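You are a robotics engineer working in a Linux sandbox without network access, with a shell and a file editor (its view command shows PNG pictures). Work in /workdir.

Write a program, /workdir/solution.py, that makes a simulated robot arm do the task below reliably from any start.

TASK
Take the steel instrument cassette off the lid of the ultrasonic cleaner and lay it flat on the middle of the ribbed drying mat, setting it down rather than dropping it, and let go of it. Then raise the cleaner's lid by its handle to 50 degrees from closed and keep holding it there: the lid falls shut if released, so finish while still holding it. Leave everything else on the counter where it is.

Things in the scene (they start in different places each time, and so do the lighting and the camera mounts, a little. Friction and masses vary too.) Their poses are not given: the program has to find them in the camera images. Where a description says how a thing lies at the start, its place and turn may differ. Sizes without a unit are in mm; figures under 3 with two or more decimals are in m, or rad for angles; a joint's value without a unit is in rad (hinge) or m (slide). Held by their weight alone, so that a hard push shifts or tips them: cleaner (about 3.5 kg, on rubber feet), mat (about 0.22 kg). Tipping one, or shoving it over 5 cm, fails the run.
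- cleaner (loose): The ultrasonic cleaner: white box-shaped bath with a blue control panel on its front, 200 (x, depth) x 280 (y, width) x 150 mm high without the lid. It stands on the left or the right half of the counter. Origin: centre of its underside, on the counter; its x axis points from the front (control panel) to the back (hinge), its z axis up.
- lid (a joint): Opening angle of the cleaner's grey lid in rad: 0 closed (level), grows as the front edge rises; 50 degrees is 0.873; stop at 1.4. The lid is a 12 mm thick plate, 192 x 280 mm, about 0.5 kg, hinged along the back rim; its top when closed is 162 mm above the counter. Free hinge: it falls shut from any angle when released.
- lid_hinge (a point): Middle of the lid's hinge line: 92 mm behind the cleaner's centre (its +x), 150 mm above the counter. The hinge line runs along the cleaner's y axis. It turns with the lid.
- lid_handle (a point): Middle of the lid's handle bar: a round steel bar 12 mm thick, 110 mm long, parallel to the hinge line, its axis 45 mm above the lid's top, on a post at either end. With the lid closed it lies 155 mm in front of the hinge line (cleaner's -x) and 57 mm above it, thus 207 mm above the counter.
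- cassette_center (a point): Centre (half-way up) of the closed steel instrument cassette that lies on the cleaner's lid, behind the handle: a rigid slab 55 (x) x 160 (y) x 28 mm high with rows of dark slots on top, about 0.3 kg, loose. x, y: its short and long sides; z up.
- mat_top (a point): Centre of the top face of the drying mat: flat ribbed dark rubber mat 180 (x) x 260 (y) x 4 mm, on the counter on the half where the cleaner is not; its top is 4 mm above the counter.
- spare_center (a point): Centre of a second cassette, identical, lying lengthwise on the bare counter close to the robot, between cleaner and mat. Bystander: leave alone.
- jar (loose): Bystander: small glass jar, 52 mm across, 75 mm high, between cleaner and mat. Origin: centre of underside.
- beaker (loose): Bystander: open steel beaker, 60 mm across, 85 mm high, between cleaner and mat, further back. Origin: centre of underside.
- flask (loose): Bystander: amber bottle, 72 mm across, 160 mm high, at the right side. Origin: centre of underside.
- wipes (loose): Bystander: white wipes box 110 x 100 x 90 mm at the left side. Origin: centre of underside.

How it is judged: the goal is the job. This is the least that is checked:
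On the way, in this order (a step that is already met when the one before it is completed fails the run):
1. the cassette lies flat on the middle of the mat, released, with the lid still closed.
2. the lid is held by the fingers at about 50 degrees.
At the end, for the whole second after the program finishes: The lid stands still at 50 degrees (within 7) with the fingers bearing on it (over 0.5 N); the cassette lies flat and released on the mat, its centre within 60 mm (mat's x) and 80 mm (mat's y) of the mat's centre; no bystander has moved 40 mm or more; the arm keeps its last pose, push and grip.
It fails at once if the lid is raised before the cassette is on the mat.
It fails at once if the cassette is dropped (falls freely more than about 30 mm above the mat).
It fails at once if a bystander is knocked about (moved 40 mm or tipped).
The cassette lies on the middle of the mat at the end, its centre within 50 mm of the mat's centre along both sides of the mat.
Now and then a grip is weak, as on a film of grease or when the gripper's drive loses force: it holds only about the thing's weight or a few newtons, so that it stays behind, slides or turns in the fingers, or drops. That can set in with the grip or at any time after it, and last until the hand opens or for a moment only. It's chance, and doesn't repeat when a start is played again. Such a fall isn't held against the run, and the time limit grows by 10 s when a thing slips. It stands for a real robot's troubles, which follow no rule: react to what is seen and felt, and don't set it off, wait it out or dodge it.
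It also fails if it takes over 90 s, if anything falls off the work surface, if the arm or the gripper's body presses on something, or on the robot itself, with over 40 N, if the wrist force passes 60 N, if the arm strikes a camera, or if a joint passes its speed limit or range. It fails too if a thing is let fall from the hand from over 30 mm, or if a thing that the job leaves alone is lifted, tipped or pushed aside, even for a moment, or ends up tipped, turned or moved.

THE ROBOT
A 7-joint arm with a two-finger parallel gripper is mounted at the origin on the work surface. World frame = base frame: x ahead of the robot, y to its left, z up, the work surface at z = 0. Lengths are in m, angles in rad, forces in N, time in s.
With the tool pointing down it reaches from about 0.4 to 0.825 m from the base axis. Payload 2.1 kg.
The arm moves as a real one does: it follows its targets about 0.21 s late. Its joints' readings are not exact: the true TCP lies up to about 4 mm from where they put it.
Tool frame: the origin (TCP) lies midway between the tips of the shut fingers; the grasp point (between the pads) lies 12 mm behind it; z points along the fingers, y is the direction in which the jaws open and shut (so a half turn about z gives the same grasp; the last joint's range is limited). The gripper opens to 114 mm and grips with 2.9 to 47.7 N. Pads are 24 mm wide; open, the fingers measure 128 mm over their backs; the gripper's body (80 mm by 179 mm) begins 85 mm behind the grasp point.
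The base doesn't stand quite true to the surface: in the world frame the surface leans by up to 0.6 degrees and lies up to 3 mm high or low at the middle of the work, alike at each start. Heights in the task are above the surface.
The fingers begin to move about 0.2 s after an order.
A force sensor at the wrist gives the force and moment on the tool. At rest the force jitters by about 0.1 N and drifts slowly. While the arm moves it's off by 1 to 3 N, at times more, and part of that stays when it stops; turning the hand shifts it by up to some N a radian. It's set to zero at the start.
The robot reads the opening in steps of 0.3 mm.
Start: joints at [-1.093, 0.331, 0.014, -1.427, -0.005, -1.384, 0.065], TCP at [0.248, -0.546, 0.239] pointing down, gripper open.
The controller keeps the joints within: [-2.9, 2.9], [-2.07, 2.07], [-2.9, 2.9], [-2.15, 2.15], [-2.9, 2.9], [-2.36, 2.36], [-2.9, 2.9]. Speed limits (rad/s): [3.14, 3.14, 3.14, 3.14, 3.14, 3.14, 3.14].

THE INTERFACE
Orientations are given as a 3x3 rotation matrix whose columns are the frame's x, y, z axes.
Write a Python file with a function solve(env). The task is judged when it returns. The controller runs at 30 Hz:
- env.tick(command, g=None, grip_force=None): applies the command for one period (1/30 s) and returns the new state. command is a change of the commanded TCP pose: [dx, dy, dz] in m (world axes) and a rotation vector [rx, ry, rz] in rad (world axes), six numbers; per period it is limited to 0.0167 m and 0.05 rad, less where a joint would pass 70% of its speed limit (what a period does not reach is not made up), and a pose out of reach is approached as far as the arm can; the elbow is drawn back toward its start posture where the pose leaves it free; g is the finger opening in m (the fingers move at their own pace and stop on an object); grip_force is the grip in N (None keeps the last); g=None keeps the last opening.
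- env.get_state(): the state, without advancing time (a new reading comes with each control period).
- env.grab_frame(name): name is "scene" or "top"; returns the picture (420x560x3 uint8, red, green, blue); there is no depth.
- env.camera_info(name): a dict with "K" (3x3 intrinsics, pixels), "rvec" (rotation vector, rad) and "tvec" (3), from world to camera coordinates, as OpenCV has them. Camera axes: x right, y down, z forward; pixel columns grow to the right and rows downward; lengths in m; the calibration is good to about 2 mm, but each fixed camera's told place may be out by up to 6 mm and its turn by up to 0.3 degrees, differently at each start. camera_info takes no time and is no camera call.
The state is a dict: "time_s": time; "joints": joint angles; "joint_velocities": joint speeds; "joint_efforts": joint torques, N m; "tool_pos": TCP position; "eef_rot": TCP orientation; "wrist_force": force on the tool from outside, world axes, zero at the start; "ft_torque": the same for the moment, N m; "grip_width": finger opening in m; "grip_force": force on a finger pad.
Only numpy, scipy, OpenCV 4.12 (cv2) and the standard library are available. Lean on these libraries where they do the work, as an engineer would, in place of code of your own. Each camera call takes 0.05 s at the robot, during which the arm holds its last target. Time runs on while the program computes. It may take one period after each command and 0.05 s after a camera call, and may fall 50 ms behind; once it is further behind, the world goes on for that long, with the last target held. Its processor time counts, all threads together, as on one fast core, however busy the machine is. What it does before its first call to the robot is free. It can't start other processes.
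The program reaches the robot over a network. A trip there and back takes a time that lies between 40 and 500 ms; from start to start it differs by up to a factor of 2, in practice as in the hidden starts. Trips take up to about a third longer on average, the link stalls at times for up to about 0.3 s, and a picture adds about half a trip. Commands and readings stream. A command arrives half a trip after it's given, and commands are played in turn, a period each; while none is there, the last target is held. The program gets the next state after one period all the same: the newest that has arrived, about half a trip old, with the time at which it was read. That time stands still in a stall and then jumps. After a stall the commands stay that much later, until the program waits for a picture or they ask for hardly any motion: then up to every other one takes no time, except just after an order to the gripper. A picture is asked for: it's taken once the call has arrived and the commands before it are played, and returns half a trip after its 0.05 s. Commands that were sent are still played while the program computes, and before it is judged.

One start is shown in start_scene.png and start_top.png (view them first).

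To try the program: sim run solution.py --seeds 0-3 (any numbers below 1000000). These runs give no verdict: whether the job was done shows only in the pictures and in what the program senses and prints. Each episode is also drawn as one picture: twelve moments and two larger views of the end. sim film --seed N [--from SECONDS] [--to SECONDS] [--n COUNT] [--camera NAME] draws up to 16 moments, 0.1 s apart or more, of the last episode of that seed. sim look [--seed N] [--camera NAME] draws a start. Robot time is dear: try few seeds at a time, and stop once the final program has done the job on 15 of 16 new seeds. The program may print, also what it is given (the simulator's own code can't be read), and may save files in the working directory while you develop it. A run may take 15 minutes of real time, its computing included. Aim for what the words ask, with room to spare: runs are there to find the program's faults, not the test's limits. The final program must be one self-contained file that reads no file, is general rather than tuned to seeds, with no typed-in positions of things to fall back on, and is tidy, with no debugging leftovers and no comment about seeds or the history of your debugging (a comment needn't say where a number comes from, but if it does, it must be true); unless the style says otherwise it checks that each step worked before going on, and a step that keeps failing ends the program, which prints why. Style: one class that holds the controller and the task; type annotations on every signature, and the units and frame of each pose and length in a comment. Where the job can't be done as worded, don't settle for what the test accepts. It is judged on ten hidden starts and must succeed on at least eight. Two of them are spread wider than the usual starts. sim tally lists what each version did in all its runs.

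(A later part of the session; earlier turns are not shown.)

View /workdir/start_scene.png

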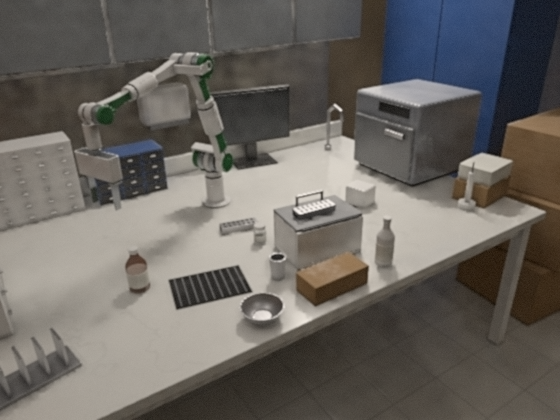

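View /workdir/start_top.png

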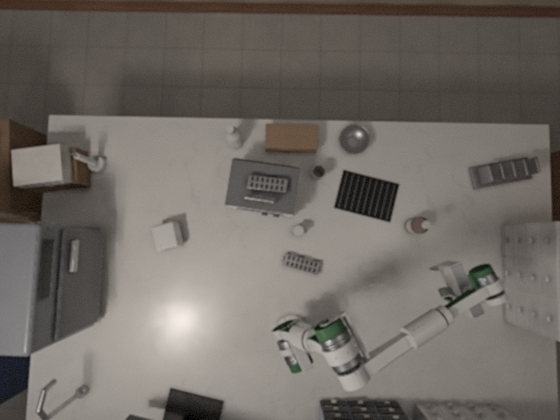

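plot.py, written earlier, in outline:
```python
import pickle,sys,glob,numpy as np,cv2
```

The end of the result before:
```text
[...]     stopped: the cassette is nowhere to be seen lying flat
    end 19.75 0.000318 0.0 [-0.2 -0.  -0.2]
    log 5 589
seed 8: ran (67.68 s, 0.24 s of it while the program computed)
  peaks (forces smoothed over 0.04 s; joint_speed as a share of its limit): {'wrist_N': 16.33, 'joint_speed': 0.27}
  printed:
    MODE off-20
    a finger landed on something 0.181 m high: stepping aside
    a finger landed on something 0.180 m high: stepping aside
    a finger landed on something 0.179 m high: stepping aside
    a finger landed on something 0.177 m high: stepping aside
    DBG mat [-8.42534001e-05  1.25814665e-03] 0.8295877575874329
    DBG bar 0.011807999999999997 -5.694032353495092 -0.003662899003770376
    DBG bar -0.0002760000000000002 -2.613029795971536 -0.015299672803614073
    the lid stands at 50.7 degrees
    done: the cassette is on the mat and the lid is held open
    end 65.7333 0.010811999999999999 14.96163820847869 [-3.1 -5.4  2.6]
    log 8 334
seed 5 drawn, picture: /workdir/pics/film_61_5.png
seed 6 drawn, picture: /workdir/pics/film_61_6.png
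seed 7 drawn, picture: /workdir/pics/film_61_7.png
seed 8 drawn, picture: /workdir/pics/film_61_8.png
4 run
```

```bash
cd /workdir; python3 plot.py 6_970 9 21; cp pics/plot.png pics/plot2.png; python3 plot.py 8_334 5 30; sim film --seed 6 --from 11 --to 20.5 --n 12; sim film --seed 7 --from 11 --to 13.4 --n 12; python3 -c "
from plot import *
L=load('5_589');cv2.imwrite('pics/r.png',np.hstack([cv2.resize(p[2][100:330,150:430,::-1],None,fx=3,fy=3,interpolation=cv2.INTER_CUBIC) for p in L['pics'][-2:]]))"
```

View /workdir/pics/plot2.png

View /workdir/pics/plot.png

View /workdir/pics/r.png

View /workdir/pics/film_61_6.png

```text
picture: /workdir/pics/part_0_6.png
picture: /workdir/pics/part_1_7.png
```

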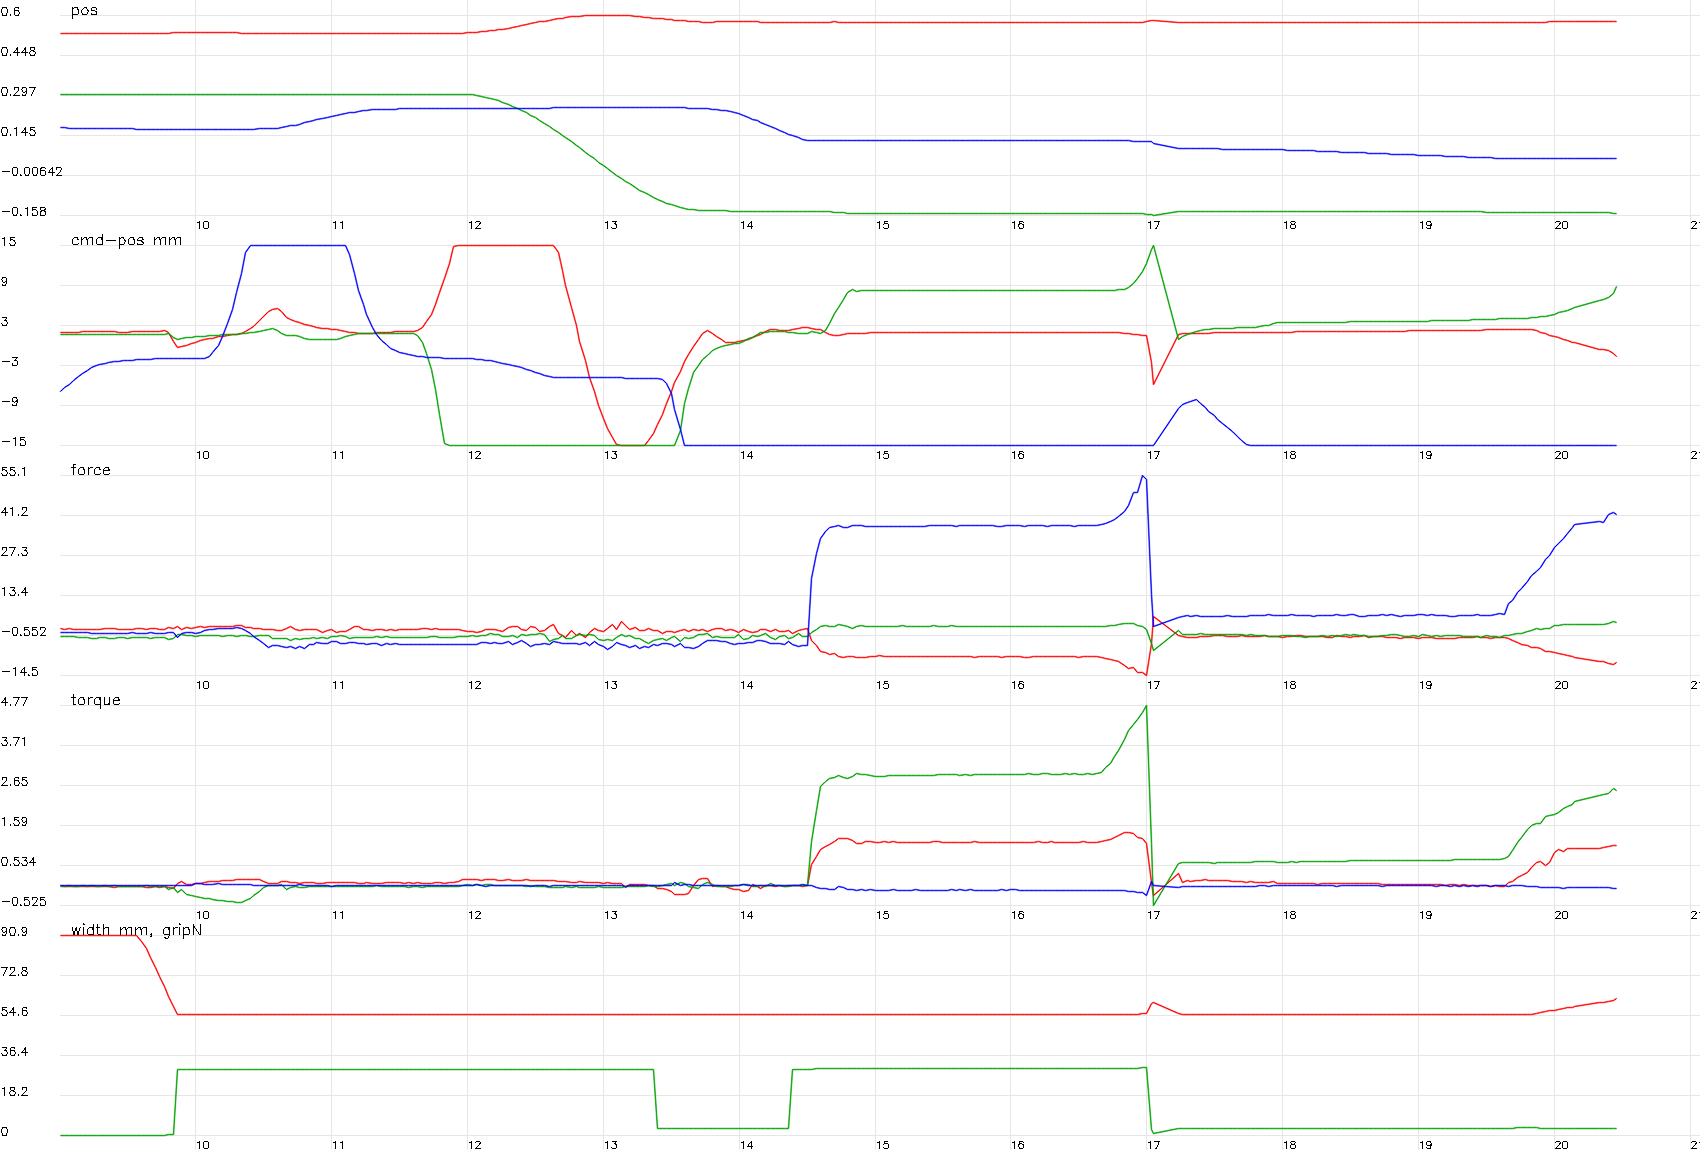

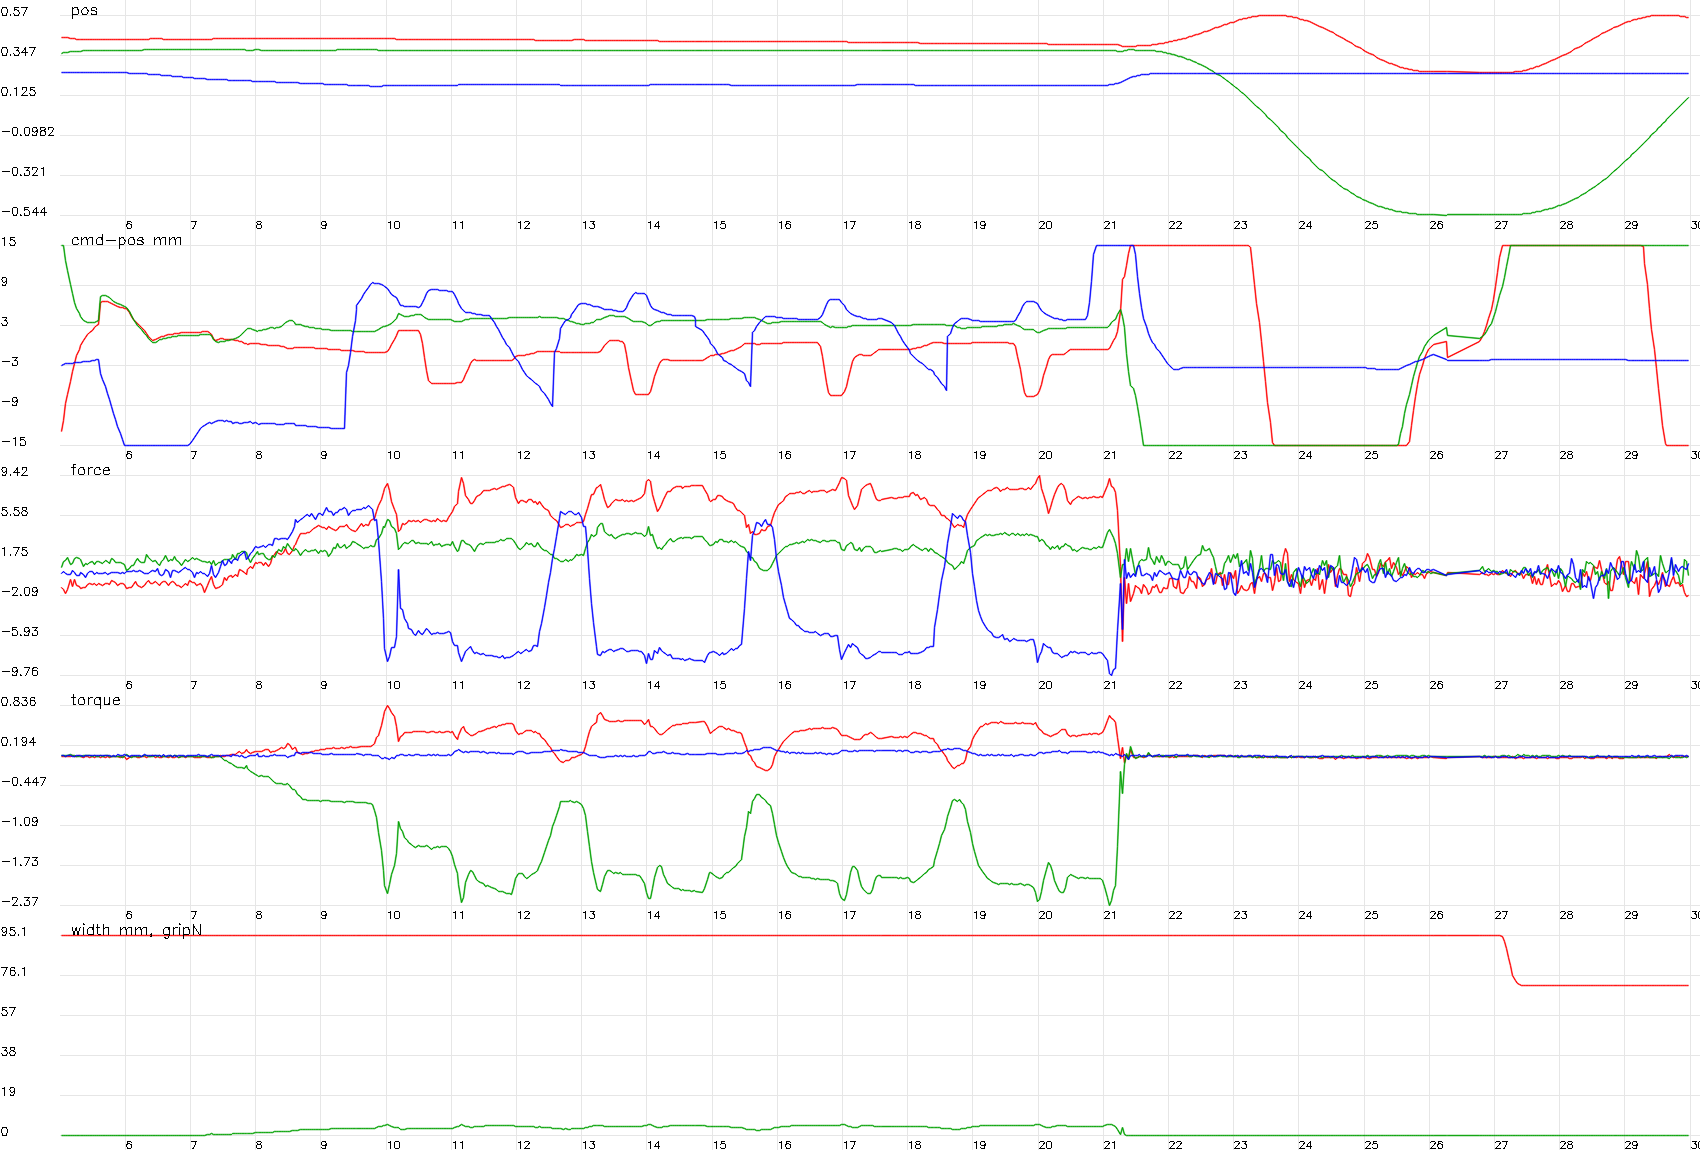

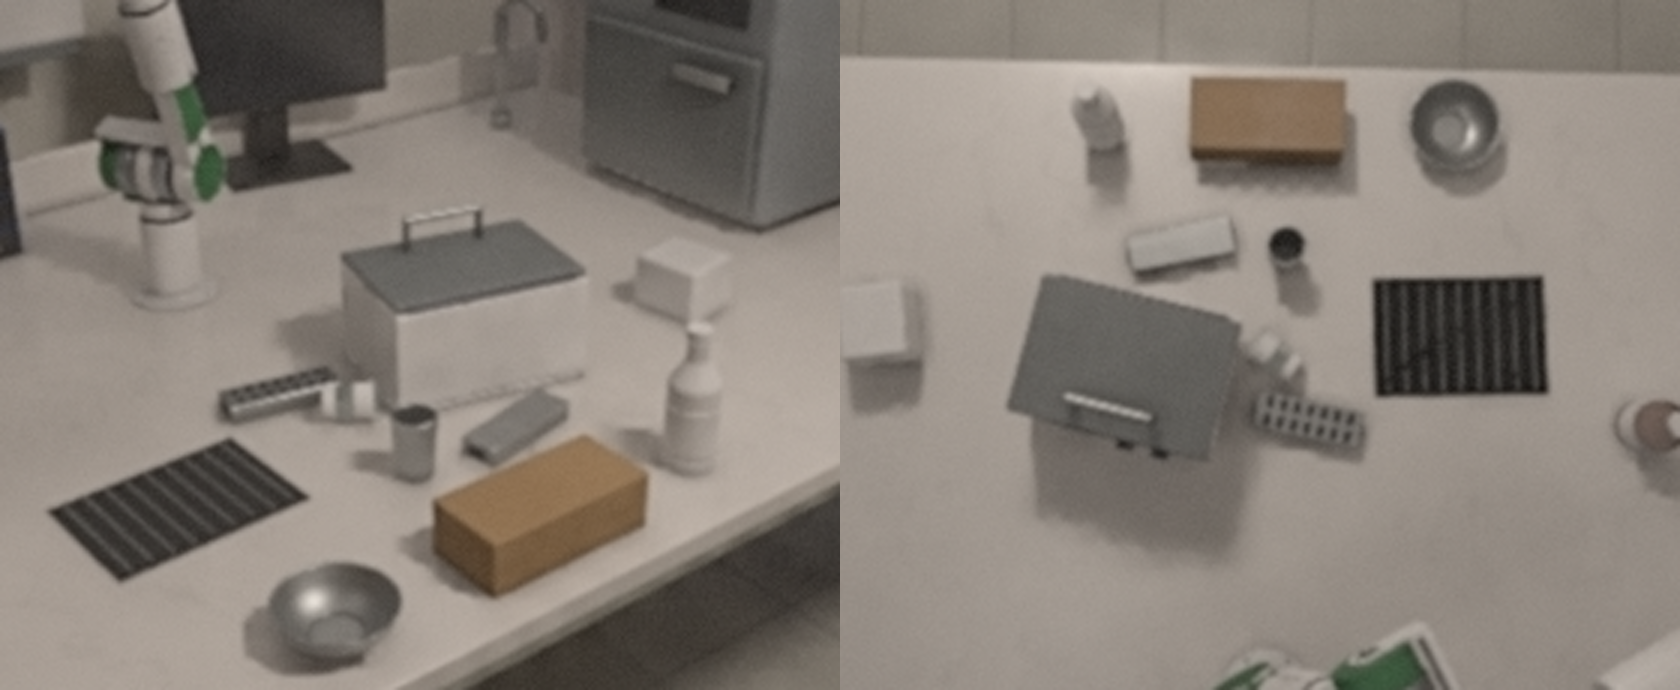

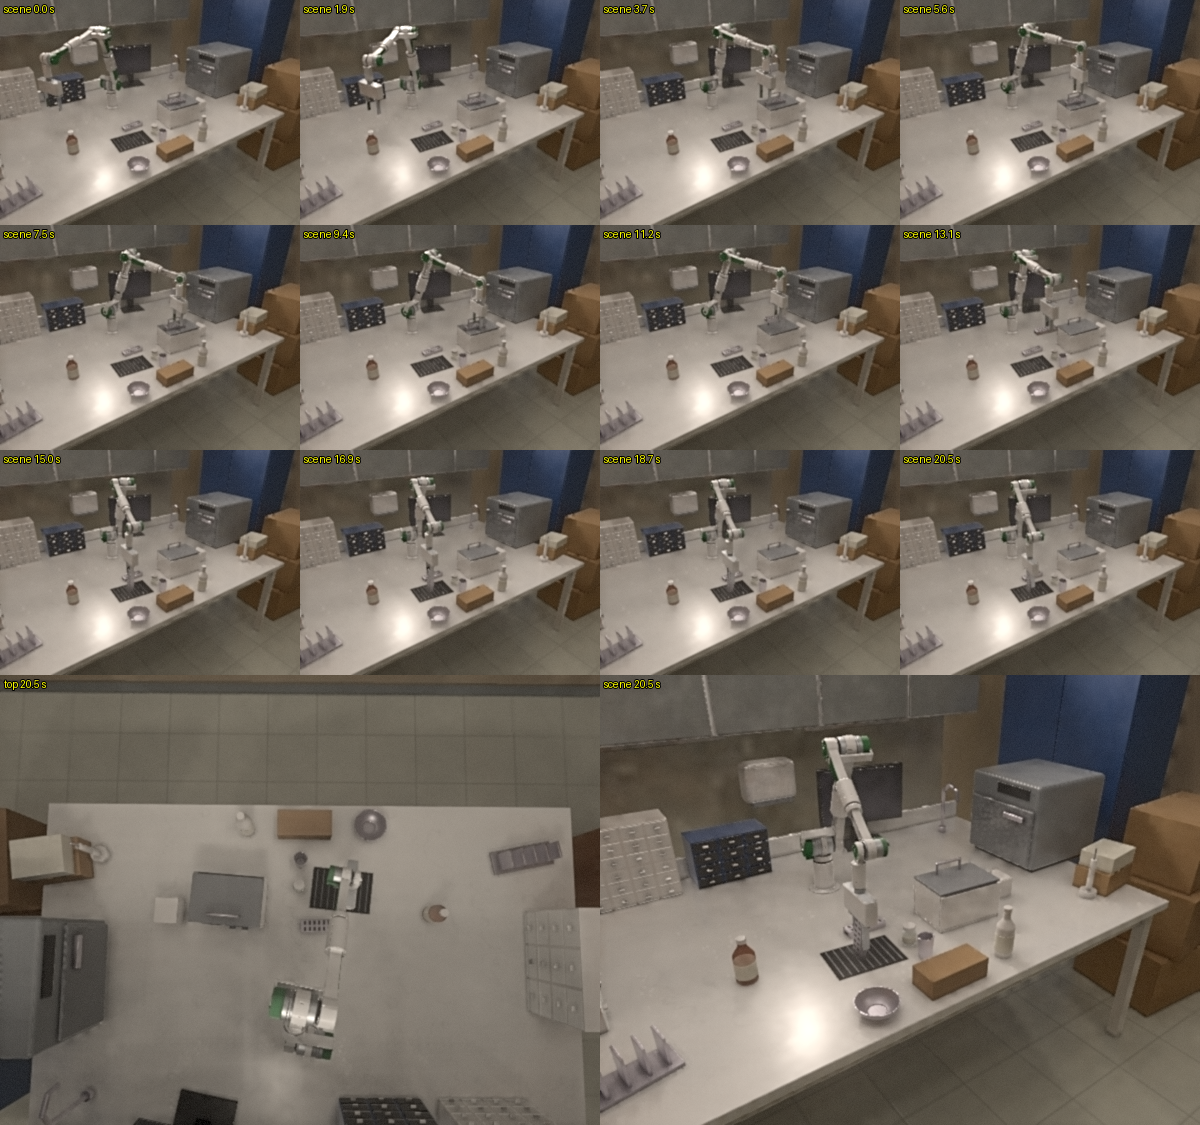

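```bash
cd /workdir; cat > dif.py <<'E'
from plot import *
o=[]
for k in sys.argv[1:]:
    L=load(k);tops=[p[2] for p in L['pics'] if p[0]=='top']
    a,b=[cv2.resize(p[115:285,150:430].mean(2).astype(np.float32),None,fx=2.25,fy=2.25,interpolation=cv2.INTER_CUBIC) for p in (tops[0],tops[-1])]
    o.append(np.clip(np.dstack([b,b,a])*1.4,0,255).astype(np.uint8))
while len(o)%3:o.append(o[0]*0)
cv2.imwrite('pics/r.png',np.vstack([np.hstack(o[i:i+3]) for i in range(0,len(o),3)]))
E
python3 dif.py 8_334 7_365 4_122 2_980 1_271 3_217; python3 plot.py 7_365 25 48
```

View /workdir/pics/r.png

View /workdir/pics/plot.png

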